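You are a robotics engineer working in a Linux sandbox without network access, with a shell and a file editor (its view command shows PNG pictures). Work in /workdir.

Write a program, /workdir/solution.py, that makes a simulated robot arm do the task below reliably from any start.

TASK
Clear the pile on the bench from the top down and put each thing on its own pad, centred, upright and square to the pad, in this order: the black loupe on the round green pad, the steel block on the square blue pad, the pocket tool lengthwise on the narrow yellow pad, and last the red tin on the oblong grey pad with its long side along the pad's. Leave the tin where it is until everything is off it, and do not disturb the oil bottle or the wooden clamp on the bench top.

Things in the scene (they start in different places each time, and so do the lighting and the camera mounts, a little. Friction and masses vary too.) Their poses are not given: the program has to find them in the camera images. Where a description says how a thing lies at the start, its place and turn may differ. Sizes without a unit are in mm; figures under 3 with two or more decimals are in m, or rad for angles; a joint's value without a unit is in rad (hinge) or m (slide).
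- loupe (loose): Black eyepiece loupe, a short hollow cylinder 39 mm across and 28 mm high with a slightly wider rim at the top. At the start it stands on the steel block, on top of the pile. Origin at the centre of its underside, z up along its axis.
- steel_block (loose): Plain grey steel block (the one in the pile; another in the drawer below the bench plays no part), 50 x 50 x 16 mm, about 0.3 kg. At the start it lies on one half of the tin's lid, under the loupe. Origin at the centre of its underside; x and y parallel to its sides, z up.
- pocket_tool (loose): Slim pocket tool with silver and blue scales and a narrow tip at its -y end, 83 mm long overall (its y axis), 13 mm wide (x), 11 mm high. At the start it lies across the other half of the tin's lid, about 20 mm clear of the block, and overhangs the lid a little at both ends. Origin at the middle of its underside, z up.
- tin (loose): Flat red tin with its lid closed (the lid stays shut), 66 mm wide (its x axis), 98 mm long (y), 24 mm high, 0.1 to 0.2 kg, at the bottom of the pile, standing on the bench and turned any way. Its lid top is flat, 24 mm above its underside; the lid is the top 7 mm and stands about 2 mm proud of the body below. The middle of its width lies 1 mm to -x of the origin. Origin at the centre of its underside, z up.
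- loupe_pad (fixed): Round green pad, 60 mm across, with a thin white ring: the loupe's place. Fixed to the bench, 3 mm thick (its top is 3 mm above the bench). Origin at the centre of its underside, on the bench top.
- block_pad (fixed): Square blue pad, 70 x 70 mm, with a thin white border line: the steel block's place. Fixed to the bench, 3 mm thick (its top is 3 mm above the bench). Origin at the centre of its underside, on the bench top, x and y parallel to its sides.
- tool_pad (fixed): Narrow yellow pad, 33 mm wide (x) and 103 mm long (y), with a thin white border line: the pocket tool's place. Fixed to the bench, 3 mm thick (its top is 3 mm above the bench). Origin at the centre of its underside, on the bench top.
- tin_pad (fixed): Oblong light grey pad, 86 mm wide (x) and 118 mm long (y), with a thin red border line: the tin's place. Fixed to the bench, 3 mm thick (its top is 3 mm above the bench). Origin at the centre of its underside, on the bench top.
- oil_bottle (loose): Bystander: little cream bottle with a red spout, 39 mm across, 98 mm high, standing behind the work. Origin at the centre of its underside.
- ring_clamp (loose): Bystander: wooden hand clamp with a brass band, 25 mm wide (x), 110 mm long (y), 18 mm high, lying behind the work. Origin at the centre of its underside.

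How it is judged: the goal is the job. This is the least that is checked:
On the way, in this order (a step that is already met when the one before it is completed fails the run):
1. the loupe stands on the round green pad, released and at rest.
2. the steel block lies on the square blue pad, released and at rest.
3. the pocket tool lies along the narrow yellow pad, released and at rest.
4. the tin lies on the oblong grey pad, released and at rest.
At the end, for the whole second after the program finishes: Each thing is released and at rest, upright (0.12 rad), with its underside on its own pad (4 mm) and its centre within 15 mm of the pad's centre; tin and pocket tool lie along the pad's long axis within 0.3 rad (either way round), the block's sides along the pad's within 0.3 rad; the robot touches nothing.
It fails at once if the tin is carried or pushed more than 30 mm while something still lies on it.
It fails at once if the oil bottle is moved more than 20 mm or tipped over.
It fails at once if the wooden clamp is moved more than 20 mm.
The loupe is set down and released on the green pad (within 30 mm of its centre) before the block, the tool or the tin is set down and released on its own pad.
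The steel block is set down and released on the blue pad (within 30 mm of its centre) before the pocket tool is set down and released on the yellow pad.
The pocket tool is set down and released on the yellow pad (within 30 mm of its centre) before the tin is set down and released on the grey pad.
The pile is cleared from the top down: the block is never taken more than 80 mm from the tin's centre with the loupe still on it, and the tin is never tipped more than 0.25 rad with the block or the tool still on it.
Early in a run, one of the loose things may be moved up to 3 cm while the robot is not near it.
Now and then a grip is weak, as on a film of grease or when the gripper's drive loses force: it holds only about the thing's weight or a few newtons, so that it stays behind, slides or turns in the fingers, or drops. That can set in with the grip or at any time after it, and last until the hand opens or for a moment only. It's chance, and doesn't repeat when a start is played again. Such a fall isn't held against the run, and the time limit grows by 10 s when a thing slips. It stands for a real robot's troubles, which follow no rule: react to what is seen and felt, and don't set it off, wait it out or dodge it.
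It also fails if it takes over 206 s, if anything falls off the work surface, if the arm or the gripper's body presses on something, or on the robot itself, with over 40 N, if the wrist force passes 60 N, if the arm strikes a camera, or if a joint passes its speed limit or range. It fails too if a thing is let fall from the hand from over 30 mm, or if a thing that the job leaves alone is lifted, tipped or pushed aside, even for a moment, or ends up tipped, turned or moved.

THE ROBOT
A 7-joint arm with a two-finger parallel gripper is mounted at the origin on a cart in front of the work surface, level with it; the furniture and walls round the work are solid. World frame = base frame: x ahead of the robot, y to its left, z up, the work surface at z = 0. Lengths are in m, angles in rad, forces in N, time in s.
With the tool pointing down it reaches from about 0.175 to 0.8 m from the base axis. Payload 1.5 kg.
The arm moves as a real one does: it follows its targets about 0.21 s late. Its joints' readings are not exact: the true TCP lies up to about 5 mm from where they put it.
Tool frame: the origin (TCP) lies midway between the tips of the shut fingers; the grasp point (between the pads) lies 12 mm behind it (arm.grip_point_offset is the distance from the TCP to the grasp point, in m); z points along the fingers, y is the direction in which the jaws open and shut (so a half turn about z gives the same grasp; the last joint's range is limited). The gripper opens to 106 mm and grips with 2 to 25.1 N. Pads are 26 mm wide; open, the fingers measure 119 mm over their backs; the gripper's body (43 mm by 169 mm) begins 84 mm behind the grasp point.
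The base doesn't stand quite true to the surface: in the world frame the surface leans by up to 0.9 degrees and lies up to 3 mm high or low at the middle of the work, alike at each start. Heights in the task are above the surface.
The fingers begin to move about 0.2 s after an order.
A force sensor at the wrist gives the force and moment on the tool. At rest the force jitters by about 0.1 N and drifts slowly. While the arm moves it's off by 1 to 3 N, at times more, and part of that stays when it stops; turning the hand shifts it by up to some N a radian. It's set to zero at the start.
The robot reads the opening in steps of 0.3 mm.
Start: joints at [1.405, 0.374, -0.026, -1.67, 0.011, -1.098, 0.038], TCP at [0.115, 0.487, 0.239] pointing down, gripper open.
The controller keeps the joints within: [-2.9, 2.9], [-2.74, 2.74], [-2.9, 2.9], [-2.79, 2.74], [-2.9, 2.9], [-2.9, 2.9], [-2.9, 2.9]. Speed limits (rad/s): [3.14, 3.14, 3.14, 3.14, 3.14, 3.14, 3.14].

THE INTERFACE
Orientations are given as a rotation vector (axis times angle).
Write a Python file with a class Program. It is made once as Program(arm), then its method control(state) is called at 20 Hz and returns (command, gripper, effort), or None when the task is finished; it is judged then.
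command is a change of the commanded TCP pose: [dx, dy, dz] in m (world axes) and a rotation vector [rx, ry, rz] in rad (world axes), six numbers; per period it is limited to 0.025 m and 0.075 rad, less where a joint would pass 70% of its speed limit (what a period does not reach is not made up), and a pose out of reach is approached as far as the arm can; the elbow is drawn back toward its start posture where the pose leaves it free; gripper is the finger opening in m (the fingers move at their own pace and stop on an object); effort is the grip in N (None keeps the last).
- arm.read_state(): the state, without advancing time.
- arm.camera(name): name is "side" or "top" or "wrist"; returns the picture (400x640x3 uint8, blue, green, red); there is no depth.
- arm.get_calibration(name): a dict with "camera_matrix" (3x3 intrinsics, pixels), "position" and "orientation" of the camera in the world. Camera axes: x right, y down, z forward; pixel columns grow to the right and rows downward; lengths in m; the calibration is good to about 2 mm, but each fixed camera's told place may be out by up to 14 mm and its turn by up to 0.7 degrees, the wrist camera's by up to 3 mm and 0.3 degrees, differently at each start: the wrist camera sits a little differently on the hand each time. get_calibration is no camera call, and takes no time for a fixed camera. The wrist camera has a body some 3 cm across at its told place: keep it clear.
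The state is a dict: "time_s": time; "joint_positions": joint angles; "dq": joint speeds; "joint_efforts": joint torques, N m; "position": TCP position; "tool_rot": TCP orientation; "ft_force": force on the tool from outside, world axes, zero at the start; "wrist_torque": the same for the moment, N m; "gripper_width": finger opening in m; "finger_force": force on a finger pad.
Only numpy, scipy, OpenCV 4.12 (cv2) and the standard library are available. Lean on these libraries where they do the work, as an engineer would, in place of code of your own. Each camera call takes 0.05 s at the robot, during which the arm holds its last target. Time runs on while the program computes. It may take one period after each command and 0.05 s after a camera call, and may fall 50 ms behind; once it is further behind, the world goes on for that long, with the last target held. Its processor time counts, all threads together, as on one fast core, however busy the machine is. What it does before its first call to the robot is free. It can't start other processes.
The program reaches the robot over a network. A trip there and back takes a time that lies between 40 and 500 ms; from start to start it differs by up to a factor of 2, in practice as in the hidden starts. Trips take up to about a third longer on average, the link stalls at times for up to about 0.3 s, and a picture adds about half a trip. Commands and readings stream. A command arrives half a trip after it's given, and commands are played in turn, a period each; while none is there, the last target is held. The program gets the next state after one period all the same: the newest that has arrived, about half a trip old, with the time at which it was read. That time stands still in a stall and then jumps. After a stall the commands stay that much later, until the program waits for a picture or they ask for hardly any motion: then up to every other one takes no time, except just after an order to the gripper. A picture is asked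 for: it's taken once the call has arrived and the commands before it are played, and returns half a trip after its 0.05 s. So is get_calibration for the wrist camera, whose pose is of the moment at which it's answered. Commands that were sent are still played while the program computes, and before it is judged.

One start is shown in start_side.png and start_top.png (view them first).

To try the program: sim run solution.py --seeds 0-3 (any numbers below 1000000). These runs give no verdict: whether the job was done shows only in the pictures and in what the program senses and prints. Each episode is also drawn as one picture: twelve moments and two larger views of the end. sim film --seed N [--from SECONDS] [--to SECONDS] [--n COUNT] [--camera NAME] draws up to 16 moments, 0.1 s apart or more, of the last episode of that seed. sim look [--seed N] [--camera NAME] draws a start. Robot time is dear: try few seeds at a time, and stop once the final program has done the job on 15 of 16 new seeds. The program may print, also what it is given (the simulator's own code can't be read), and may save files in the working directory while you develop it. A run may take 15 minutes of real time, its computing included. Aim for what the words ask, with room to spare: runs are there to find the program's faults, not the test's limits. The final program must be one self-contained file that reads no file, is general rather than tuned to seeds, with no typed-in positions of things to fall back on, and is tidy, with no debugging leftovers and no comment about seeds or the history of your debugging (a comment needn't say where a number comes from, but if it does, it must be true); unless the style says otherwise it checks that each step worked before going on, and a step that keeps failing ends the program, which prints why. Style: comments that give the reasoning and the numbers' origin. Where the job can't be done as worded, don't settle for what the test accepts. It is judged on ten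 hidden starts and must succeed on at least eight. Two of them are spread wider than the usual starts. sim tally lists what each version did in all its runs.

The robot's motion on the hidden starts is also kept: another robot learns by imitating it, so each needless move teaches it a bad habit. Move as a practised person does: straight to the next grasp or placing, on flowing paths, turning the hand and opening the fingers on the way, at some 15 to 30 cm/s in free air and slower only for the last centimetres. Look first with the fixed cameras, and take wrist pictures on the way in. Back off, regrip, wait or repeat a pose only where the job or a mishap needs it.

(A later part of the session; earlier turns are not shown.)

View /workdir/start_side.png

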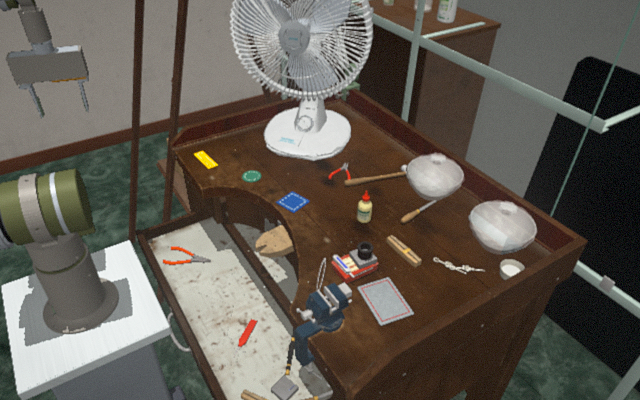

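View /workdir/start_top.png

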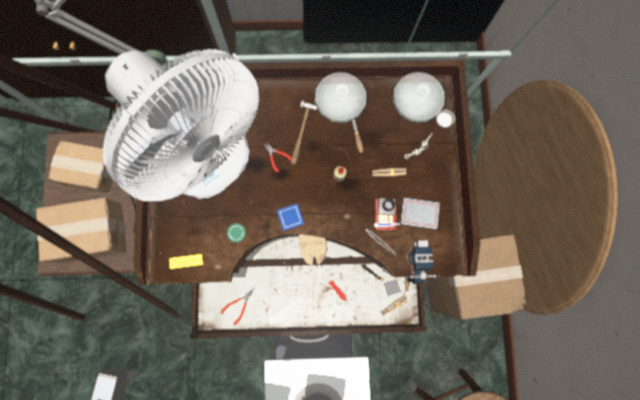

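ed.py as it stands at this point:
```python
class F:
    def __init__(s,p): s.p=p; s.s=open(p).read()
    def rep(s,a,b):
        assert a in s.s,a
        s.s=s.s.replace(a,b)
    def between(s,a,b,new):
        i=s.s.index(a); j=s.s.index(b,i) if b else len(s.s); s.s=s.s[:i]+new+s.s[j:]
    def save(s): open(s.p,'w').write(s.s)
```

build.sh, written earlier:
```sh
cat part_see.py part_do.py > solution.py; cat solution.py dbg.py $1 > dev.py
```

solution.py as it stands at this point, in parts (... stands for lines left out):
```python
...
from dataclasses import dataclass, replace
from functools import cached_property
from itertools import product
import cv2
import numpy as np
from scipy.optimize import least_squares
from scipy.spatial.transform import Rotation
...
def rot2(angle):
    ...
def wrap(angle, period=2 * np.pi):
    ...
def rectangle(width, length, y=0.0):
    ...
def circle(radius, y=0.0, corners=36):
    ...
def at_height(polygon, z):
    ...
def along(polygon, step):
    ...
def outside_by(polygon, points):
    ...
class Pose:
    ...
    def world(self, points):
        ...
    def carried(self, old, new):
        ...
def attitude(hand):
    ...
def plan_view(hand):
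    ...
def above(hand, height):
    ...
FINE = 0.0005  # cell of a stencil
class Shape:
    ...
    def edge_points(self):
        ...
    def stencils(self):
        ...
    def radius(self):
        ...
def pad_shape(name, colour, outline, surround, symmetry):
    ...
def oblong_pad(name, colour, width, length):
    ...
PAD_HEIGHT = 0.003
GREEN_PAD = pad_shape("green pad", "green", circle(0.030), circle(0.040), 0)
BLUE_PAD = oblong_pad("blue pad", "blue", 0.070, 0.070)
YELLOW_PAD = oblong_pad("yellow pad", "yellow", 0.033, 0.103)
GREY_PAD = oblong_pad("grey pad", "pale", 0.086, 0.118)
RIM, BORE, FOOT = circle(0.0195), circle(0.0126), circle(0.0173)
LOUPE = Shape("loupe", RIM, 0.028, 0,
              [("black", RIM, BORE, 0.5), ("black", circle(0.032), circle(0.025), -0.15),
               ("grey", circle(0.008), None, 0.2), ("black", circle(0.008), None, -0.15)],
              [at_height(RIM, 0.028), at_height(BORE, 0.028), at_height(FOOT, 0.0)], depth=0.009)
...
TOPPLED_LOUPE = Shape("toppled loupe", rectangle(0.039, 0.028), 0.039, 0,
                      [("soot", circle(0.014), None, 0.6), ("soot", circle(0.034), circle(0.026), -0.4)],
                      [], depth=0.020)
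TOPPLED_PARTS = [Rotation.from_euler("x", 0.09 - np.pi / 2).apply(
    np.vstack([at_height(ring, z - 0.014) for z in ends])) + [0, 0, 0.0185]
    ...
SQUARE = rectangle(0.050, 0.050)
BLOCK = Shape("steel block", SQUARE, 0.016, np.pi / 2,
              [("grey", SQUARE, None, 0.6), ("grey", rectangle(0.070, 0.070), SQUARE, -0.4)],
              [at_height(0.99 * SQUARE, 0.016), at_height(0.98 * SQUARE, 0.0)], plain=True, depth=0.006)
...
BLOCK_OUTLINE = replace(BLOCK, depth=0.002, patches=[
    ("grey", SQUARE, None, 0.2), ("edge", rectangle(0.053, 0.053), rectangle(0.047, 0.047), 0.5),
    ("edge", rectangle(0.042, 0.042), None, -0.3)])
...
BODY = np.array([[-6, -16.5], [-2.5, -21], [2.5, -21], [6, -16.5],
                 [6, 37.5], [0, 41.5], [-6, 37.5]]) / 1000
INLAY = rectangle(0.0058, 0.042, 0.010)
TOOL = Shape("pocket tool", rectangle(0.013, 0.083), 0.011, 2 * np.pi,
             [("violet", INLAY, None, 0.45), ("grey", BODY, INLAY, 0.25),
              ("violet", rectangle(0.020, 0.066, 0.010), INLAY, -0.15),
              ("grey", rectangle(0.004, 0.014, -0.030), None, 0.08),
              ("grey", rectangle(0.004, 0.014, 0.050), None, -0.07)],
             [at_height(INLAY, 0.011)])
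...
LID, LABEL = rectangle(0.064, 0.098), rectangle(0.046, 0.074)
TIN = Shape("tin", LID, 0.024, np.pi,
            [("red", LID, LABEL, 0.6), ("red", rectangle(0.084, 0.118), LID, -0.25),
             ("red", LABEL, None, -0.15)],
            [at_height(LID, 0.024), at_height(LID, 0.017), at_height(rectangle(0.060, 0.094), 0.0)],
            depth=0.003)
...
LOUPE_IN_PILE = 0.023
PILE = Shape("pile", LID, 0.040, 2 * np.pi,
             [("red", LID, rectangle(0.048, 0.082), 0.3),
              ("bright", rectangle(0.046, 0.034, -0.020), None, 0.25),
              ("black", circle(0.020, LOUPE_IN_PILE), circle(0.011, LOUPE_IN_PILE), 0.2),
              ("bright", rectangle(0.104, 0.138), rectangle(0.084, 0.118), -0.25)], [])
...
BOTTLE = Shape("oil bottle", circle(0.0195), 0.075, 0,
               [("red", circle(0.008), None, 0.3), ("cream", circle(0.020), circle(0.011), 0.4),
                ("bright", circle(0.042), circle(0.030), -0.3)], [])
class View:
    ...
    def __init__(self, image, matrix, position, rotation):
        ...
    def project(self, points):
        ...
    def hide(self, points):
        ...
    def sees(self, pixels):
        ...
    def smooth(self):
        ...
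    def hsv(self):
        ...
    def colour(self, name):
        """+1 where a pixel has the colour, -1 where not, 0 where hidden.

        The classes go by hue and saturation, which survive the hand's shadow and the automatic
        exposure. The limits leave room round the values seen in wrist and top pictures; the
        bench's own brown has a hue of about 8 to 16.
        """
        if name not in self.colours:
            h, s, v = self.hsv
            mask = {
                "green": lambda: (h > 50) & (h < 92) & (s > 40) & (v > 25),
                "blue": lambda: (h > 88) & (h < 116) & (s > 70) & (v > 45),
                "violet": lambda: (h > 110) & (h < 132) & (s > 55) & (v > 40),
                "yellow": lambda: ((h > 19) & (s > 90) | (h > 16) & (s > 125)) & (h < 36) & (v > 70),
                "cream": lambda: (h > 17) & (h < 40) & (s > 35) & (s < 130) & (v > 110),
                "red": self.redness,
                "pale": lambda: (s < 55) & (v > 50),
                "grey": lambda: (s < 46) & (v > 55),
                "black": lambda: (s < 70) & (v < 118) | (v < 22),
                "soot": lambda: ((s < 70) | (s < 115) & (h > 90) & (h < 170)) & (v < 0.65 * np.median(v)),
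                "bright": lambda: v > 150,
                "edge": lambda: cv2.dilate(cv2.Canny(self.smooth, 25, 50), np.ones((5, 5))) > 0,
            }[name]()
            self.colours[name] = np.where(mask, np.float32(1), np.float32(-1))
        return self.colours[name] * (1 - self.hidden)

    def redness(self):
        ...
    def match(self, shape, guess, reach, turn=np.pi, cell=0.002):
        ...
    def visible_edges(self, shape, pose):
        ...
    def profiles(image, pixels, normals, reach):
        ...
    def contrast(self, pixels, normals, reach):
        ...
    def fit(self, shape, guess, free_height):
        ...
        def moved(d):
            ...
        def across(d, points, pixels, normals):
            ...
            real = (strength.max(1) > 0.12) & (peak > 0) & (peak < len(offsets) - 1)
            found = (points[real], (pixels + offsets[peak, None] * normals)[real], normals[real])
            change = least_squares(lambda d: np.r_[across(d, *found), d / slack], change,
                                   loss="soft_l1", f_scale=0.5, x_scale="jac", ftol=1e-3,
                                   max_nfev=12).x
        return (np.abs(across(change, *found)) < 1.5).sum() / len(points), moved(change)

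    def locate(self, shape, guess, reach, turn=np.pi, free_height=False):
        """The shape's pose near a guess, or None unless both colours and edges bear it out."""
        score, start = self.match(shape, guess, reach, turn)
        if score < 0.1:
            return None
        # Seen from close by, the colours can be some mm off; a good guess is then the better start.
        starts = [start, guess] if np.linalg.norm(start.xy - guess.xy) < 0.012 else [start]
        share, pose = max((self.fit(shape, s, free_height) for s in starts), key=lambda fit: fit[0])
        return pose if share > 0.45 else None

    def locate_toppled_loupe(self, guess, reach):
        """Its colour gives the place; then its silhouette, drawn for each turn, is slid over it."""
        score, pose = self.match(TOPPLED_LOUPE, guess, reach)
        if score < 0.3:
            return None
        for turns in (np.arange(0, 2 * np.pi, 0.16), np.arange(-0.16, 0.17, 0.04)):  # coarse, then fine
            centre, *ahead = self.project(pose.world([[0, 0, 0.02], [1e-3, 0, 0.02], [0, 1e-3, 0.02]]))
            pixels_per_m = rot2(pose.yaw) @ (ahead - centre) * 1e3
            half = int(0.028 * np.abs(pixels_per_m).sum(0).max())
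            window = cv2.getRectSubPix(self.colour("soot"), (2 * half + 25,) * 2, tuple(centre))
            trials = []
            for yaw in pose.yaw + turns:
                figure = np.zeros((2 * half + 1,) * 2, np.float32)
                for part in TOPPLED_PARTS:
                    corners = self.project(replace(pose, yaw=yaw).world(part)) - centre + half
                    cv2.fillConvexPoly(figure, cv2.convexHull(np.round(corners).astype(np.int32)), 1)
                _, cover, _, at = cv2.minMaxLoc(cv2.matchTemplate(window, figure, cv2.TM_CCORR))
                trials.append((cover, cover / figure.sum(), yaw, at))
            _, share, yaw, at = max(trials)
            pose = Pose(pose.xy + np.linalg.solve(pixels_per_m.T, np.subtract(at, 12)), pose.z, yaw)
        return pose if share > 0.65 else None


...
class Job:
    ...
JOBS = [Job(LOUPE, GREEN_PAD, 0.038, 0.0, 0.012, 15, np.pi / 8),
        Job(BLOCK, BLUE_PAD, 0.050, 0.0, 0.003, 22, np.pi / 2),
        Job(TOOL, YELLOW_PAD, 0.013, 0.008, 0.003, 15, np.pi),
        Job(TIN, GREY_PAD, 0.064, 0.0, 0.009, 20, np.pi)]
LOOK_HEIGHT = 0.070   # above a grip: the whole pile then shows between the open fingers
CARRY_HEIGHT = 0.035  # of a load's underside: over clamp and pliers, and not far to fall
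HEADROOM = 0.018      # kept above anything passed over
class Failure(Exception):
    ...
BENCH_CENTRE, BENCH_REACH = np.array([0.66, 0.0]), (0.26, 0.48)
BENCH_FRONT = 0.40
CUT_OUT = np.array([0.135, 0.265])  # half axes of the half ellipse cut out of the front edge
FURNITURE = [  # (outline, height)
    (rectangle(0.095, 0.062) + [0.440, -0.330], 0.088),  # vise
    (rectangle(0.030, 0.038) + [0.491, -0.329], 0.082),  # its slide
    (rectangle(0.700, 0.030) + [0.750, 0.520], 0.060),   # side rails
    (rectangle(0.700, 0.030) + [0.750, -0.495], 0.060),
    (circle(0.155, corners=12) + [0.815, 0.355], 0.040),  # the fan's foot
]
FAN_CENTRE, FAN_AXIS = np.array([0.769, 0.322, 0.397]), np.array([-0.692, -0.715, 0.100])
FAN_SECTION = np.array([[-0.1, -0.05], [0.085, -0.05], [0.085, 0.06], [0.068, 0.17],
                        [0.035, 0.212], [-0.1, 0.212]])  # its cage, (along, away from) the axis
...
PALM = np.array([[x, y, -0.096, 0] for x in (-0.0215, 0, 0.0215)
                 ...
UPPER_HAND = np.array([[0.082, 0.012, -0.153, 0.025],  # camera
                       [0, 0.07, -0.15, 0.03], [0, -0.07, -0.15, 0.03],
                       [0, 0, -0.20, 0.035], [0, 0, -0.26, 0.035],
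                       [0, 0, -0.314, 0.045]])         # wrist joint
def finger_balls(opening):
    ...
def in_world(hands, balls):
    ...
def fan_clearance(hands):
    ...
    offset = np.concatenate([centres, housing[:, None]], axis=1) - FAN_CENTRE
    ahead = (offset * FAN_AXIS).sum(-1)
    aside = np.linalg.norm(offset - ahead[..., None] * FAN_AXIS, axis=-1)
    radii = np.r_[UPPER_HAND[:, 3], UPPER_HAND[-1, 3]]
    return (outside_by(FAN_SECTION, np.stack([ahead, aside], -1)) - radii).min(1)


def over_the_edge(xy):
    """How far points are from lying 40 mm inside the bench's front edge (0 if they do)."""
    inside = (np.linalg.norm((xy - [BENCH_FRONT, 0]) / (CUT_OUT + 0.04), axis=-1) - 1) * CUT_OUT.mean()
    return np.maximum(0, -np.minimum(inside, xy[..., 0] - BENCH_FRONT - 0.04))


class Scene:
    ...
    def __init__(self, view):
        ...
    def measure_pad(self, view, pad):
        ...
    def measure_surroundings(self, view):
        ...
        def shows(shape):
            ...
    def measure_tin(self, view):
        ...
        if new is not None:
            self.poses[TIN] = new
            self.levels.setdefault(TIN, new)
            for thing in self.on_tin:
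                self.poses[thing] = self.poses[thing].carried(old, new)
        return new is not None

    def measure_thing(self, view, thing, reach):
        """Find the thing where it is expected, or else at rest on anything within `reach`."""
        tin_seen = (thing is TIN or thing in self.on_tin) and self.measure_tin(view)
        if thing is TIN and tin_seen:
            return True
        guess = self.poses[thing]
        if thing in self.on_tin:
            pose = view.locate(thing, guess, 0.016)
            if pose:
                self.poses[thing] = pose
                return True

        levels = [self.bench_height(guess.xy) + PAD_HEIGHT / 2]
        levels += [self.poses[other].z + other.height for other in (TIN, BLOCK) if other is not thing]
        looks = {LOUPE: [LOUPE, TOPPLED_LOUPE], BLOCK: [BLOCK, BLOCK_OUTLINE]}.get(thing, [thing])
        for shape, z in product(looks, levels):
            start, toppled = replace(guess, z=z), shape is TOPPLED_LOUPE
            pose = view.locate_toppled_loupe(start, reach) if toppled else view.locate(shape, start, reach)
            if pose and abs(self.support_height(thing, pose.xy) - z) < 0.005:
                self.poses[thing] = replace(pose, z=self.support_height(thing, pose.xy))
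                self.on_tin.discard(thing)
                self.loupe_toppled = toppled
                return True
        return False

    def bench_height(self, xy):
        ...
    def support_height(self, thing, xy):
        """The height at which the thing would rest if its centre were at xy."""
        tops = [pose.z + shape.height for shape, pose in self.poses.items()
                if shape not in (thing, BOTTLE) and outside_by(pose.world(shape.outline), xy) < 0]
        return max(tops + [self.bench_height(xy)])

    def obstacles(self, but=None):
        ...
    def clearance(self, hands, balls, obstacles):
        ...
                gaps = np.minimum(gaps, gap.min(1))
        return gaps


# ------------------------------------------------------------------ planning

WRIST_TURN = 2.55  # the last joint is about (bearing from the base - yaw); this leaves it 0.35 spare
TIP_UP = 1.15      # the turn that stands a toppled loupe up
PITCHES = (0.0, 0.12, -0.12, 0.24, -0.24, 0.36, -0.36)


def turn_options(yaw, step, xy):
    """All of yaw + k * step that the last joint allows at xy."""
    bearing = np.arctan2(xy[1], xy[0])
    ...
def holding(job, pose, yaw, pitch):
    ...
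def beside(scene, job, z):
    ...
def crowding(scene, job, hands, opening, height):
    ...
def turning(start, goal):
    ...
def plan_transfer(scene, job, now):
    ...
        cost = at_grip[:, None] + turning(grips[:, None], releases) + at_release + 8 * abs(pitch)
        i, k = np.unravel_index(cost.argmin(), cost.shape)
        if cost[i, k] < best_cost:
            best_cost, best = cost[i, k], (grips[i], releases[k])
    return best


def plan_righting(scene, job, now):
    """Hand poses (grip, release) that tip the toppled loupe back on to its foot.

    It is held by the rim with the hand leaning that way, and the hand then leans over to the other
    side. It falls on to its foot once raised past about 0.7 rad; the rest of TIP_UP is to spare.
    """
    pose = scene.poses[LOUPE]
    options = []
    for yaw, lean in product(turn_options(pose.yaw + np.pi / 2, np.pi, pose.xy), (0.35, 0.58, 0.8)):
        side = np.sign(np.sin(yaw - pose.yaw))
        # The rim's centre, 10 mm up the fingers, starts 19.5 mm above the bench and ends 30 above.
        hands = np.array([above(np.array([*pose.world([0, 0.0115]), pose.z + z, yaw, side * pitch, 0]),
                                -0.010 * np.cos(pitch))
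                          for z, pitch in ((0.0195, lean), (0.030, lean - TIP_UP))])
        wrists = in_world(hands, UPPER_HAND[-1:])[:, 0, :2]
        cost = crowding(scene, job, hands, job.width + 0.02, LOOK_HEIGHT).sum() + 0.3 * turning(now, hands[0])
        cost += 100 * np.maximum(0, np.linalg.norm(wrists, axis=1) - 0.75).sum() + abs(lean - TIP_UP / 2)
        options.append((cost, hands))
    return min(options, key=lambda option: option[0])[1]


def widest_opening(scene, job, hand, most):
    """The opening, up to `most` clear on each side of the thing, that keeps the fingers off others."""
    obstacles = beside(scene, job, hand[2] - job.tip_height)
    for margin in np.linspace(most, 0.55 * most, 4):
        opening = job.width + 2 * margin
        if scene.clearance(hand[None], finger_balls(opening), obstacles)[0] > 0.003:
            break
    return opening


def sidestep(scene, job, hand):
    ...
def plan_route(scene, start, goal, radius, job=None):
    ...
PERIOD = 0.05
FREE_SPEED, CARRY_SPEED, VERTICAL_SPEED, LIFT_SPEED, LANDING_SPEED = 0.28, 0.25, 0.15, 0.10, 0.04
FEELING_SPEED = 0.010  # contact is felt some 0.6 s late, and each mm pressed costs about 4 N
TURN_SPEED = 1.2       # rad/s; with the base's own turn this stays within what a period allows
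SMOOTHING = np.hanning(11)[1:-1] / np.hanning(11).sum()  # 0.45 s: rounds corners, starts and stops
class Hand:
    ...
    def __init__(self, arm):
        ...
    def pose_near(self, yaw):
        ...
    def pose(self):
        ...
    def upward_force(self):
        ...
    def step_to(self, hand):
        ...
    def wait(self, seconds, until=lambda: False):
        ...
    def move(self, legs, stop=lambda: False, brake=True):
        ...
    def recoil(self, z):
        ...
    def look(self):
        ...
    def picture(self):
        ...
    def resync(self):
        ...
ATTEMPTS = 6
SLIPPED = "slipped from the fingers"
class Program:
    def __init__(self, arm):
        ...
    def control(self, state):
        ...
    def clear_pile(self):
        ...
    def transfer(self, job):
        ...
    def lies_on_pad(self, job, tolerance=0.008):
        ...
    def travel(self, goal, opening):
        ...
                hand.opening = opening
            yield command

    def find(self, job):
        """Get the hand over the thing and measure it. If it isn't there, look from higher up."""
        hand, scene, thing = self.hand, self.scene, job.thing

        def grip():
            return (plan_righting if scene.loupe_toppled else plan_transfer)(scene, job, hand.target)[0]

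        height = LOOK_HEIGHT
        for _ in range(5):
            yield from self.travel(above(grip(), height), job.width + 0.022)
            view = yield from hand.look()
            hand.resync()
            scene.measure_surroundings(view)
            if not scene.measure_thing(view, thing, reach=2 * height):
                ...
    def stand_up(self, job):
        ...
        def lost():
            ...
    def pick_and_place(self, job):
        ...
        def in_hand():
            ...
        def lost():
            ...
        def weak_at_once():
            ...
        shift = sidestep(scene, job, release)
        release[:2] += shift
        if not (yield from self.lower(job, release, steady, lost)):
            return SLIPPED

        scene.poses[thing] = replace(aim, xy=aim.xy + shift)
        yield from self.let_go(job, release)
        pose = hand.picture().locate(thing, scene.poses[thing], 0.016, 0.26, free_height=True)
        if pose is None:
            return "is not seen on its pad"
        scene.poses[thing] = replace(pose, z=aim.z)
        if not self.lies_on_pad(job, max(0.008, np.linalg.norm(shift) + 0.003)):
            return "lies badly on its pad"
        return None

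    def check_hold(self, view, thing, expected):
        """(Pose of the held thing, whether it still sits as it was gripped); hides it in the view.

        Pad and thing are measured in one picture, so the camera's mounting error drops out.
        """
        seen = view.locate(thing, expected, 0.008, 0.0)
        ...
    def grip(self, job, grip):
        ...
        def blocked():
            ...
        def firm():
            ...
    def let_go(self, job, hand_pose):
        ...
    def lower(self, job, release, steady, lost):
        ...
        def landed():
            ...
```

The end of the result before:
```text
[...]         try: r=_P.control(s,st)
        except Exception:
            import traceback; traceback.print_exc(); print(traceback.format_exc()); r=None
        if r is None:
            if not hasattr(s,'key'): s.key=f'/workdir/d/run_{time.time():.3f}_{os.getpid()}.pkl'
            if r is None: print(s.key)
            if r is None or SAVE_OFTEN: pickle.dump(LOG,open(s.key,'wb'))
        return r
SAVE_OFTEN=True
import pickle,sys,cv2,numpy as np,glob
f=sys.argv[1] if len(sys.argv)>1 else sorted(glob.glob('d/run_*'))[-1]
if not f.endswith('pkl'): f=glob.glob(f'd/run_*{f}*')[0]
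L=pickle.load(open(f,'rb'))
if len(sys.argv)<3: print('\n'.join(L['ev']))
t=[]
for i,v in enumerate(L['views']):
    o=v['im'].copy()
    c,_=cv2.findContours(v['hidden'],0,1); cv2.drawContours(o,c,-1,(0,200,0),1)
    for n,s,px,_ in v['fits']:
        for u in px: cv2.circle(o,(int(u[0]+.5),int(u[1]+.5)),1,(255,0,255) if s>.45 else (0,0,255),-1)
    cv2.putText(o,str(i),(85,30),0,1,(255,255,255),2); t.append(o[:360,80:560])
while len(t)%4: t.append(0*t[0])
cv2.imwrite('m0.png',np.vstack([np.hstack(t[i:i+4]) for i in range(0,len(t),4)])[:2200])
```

```bash
cd /workdir && cat > t_top2.py <<'E'
import pickle,glob,cv2,numpy as np,sys
from solution import *
def load(pid): return pickle.load(open(glob.glob(f'd/run_*_{pid}.pkl')[0],'rb'))
cases=[(4190,i,(0.573,-0.293)) for i in (2,3,4,5,6)]+[(4191,i,(0.755,-0.19)) for i in (1,2,3,4,5,6,7)]
t=[]
for pid,i,xy in cases:
    v=load(pid)['views'][i]; V=View(v['im'],v['K'],v['p'],v['R']); V.hidden=v['hidden']
    p=V.locate_toppled_loupe(Pose(np.array(xy),0.0),0.04)
    c=V.project(np.array([*xy,.02]))
    o=v['im'].copy()
    m=(V.colour('soot')>0).astype(np.uint8)
    cv2.drawContours(o,cv2.findContours(m,1,1)[0],-1,(0,255,255),1)
    if p:
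        for part in TOPPLED_PARTS: cv2.polylines(o,[cv2.convexHull(np.round(V.project(p.world(part))).astype(np.int32))],1,(255,0,255))
    h=cv2.getRectSubPix(cv2.merge(V.hsv),(21,21),tuple(c)).reshape(-1,3)
    print(pid,i,p and (p.xy.round(4),round(wrap(p.yaw),2)),np.median(V.hsv[2]),np.percentile(h,[5,50,95],axis=0).T.astype(int).tolist())
    t.append(cv2.resize(cv2.getRectSubPix(o,(150,150),tuple(c)),None,fx=2.5,fy=2.5))
while len(t)%4: t.append(0*t[0])
cv2.imwrite('m1.png',np.vstack([np.hstack(t[i:i+4]) for i in range(0,len(t),4)]))
E
python3 t_top2.py
```

View /workdir/m1.png

```text
4190 2 (array([ 0.5726, -0.2915]), np.float64(2.12)) 147.0 [[117, 124, 135], [14, 22, 31], [61, 66, 76]]
4190 3 (array([ 0.5741, -0.2928]), np.float64(2.16)) 145.0 [[118, 123, 133], [21, 32, 42], [62, 67, 76]]
4190 4 None 105.0 [[115, 118, 121], [36, 57, 74], [56, 66, 73]]
4190 5 None 98.0 [[115, 118, 122], [34, 50, 63], [53, 60, 65]]
4190 6 (array([ 0.5742, -0.2939]), np.float64(2.16)) 95.0 [[116, 120, 129], [23, 38, 47], [51, 57, 62]]
4191 1 (array([ 0.7516, -0.1996]), np.float64(-3.08)) 101.0 [[60, 123, 145], [5, 11, 22], [30, 48, 57]]
4191 2 (array([ 0.7505, -0.2008]), np.float64(-3.04)) 109.0 [[10, 121, 139], [7, 13, 22], [51, 56, 70]]
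4191 3 (array([ 0.7558, -0.1768]), np.float64(-2.0)) 109.0 [[17, 118, 141], [5, 12, 20], [32, 42, 60]]
4191 4 (array([ 0.7566, -0.1735]), np.float64(-2.04)) 105.0 [[5, 90, 148], [5, 14, 134], [29, 36, 74]]
4191 5 (array([ 0.7578, -0.1706]), np.float64(-2.08)) 102.0 [[12, 14, 136], [6, 97, 155], [29, 55, 102]]
4191 6 (array([ 0.7527, -0.1749]), np.float64(-2.0)) 104.0 [[7, 27, 139], [7, 14, 23], [33, 45, 54]]
4191 7 (array([ 0.7573, -0.1807]), np.float64(-1.84)) 107.0 [[8, 96, 137], [6, 13, 20], [34, 38, 61]]
```

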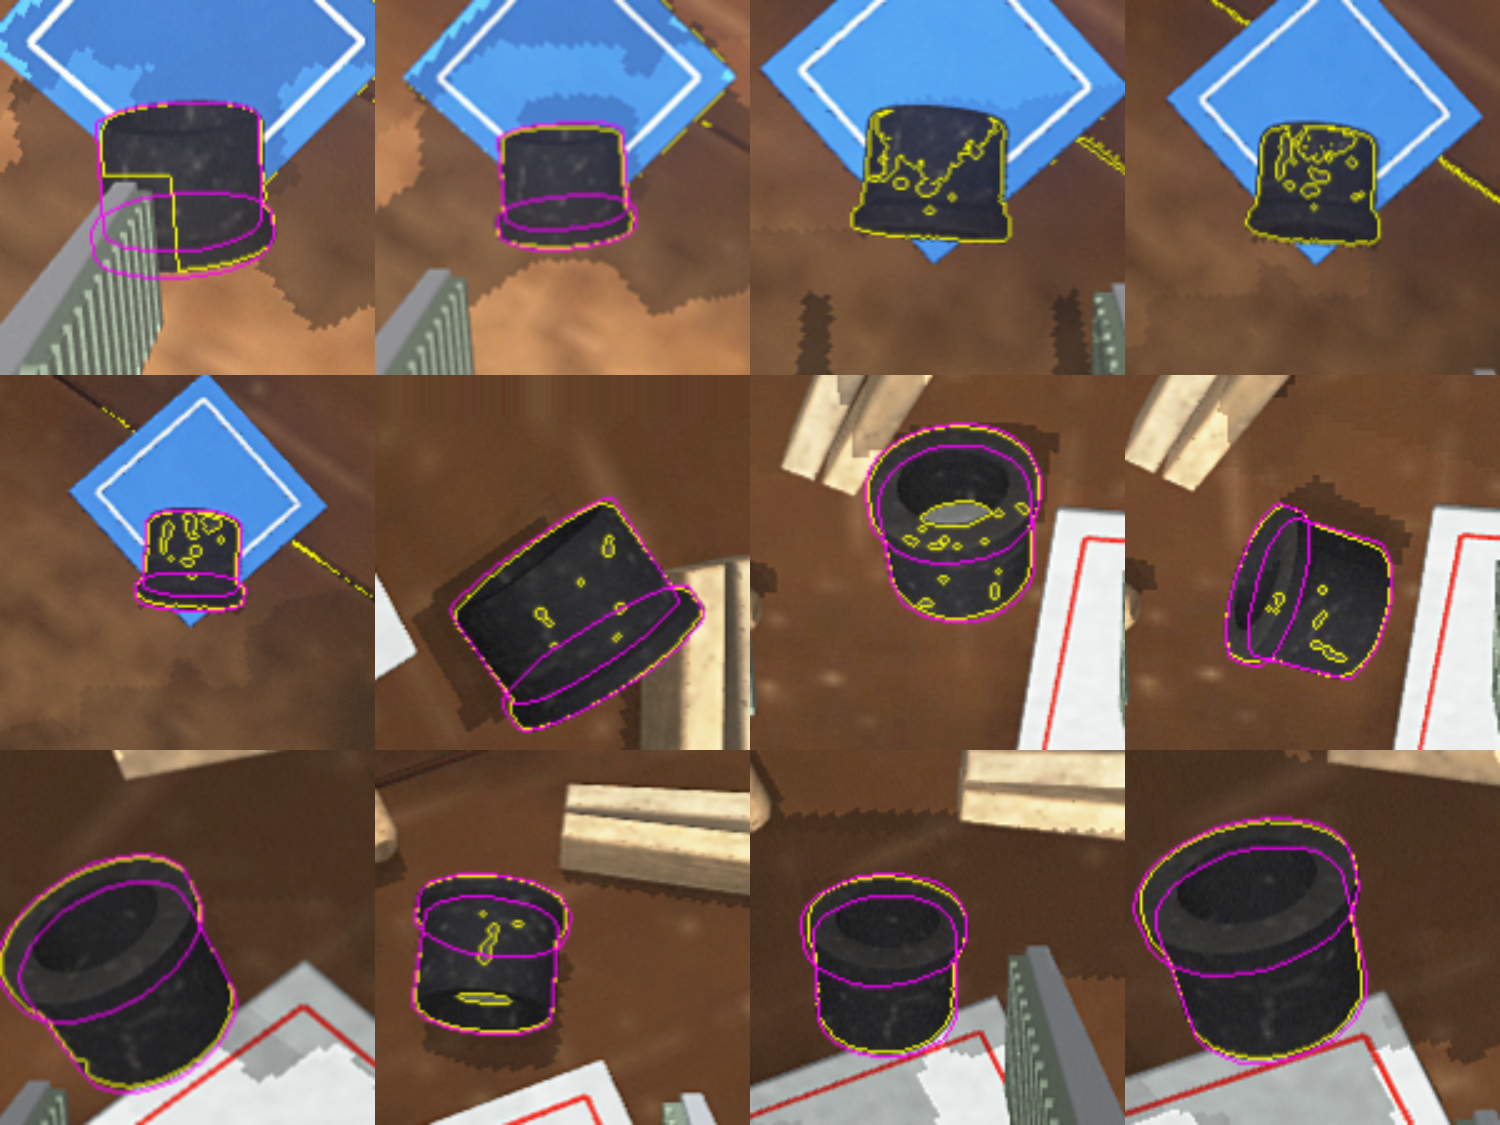

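```bash
cd /workdir && cat > e1.py <<'E'
from ed import F
f=F('part_see.py')
f.rep('(v < 0.65 * np.median(v))','(v < 0.8 * np.median(v))')
f.rep('''        for turns in (np.arange(0, 2 * np.pi, 0.16), np.arange(-0.16, 0.17, 0.04)):  # coarse, then fine
''','''        fine = np.arange(-0.16, 0.17, 0.04)  # only the fine pass tells the rim's end from the foot's
        for turns in (np.arange(0, 2 * np.pi, 0.16), np.r_[fine, fine + np.pi]):
''')
f.rep('''    def locate(self, shape, guess, reach, turn=np.pi, free_height=False):
        """The shape's pose near a guess, or None unless both colours and edges bear it out."""
''','''    def locate(self, shape, guess, reach, turn=np.pi, free_height=False, least_share=0.45):
        """The shape's pose near a guess, or None unless both colours and edges bear it out."""
''')
f.rep("return pose if share > 0.45 else None","return pose if share > least_share else None")
f.save()
f=F('part_do.py')
f.rep('''            start, toppled = replace(guess, z=z), shape is TOPPLED_LOUPE
            pose = view.locate_toppled_loupe(start, reach) if toppled else view.locate(shape, start, reach)
            if pose and abs(self.support_height(thing, pose.xy) - z) < 0.005:
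                self.poses[thing] = replace(pose, z=self.support_height(thing, pose.xy))
                self.on_tin.discard(thing)
                self.loupe_toppled = toppled
                return True
        return False
''','''            # A wide search meets more look-alikes, so it asks for more of the edges.
            pose = (view.locate_toppled_loupe(replace(guess, z=z), reach) if shape is TOPPLED_LOUPE else
                    view.locate(shape, replace(guess, z=z), reach, least_share=0.6))
            if pose and abs(self.support_height(thing, pose.xy) - z) < 0.005:
                self.poses[thing] = replace(pose, z=self.support_height(thing, pose.xy))
                self.on_tin.discard(thing)
                self.loupe_toppled = shape is TOPPLED_LOUPE
                return True
        return False
''')
f.rep('''        return max(tops + [self.bench_height(xy)])
''','''        tops += [height for outline, height in FURNITURE if outside_by(outline, xy) < 0]
        return max(tops + [self.bench_height(xy)])
''')
f.rep('''    def measure_thing(self, view, thing, reach):
        """Find the thing where it is expected, or else at rest on anything within `reach`."""
''','''    def measure_thing(self, view, thing, reach):
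        """Find the thing where it is expected, or else on bench, tin or block within `reach`."""
''')
f.rep('''            if pose and abs(self.support_height(thing, pose.xy) - z) < 0.005:
''','''            if pose and abs(self.support_height(thing, pose.xy) - z) < 0.005 and not in_furniture(pose.xy):
''')
f.rep('''        tops += [height for outline, height in FURNITURE if outside_by(outline, xy) < 0]
''','')
f.rep('''def over_the_edge(xy):''','''def in_furniture(xy):
    return any(outside_by(outline, xy) < 0 for outline, _ in FURNITURE)


def over_the_edge(xy):''')
f.rep("TIP_UP = 1.15      #","TIP_UP = 1.0       #")
f.between('def plan_righting','def widest_opening','''def plan_righting(scene, job, now):
    """Hand poses (grip, release) that tip the toppled loupe back on to its foot.

    It is held by the rim, and the hand swings about the jaws' axis toward the foot's side. It
    falls on to its foot once raised past about 0.7 rad; the rest of TIP_UP is to spare.
    """
    pose = scene.poses[LOUPE]
    options = []
    for yaw, lean in product(turn_options(pose.yaw + np.pi / 2, np.pi, pose.xy), np.linspace(0, TIP_UP, 5)):
        side = np.sign(np.sin(yaw - pose.yaw))
        # The rim's centre, 10 mm up the fingers, starts 19.5 mm above the bench and ends 30 above.
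        hands = np.array([above(np.array([*pose.world([0, 0.0115]), pose.z + z, yaw, side * pitch, 0]),
                                -0.010 * np.cos(pitch))
                          for z, pitch in ((0.0195, lean), (0.030, lean - TIP_UP))])
        camera, wrist = in_world(hands, UPPER_HAND[[0, -1]]).swapaxes(0, 1)
        cost = crowding(scene, job, hands, job.width + 0.02, LOOK_HEIGHT).sum() + 0.3 * turning(now, hands[0])
        cost += 300 * np.maximum(0, np.linalg.norm(wrist[:, :2], axis=1) - 0.78).sum()  # out of reach
        cost += 300 * np.maximum(0, 0.06 - camera[:, 2]).sum() + abs(lean - TIP_UP / 4)
        options.append((cost, hands))
    return min(options, key=lambda option: option[0])[1]


''')
f.rep('''        def grip():
            return (plan_righting if scene.loupe_toppled else plan_transfer)(scene, job, hand.target)[0]
''','''        def grip():
            if scene.loupe_toppled:  # it is measured with the hand upright, whatever the grip's lean
                return plan_righting(scene, job, hand.target)[0] * [1, 1, 1, 1, 0, 0]
            return plan_transfer(scene, job, hand.target)[0]
''')
f.rep('''        pose = hand.picture().locate(thing, scene.poses[thing], 0.016, 0.26, free_height=True)
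        if pose is None:
            return "is not seen on its pad"
        scene.poses[thing] = replace(pose, z=aim.z)
        if not self.lies_on_pad(job, max(0.008, np.linalg.norm(shift) + 0.003)):
            return "lies badly on its pad"
        return None
''','''        view, left_at = hand.picture(), scene.poses[thing]
        # From this close, a few mm of error in height look like a shift: give that a second fit.
        for free_height in (False, True):
            pose = view.locate(thing, left_at, 0.016, 0.26, free_height)
            if pose:
                scene.poses[thing] = replace(pose, z=aim.z)
                if self.lies_on_pad(job, max(0.008, np.linalg.norm(shift) + 0.003)):
                    return None
        return "is not seen lying true on its pad"
''')
f.save()
E
python3 e1.py; sed -i 's/^WHICH=.*/WHICH=(JOBS[0],)/' drop.py; sh build.sh drop.py; python3 t_top2.py; sed -n '/def plan_righting/,/def widest/p' solution.py | head -5; grep -n "def widest_opening" solution.py
```

```text
4190 2 (array([ 0.5726, -0.2915]), np.float64(2.12)) 147.0 [[117, 124, 135], [14, 22, 31], [61, 66, 76]]
4190 3 (array([ 0.5735, -0.2932]), np.float64(2.12)) 145.0 [[118, 123, 133], [21, 32, 42], [62, 67, 76]]
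4190 4 (array([ 0.5744, -0.291 ]), np.float64(2.12)) 105.0 [[115, 118, 121], [36, 57, 74], [56, 66, 73]]
4190 5 (array([ 0.5738, -0.2936]), np.float64(2.12)) 98.0 [[115, 118, 122], [34, 50, 63], [53, 60, 65]]
4190 6 (array([ 0.5743, -0.2932]), np.float64(2.16)) 95.0 [[116, 120, 129], [23, 38, 47], [51, 57, 62]]
4191 1 (array([ 0.7513, -0.2   ]), np.float64(-3.08)) 101.0 [[60, 123, 145], [5, 11, 22], [30, 48, 57]]
4191 2 (array([ 0.7506, -0.2009]), np.float64(-3.04)) 109.0 [[10, 121, 139], [7, 13, 22], [51, 56, 70]]
4191 3 (array([ 0.7558, -0.1768]), np.float64(-2.0)) 109.0 [[17, 118, 141], [5, 12, 20], [32, 42, 60]]
4191 4 (array([ 0.7564, -0.1735]), np.float64(-2.04)) 105.0 [[5, 90, 148], [5, 14, 134], [29, 36, 74]]
4191 5 (array([ 0.7578, -0.1706]), np.float64(-2.08)) 102.0 [[12, 14, 136], [6, 97, 155], [29, 55, 102]]
4191 6 (array([ 0.7525, -0.1745]), np.float64(-2.0)) 104.0 [[7, 27, 139], [7, 14, 23], [33, 45, 54]]
4191 7 (array([ 0.7573, -0.1807]), np.float64(-1.84)) 107.0 [[8, 96, 137], [6, 13, 20], [34, 38, 61]]
def plan_righting(scene, job, now):
    """Hand poses (grip, release) that tip the toppled loupe back on to its foot.

    It is held by the rim, and the hand swings about the jaws' axis toward the foot's side. It
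    falls on to its foot once raised past about 0.7 rad; the rest of TIP_UP is to spare.
718:def widest_opening(scene, job, hand, most):
```

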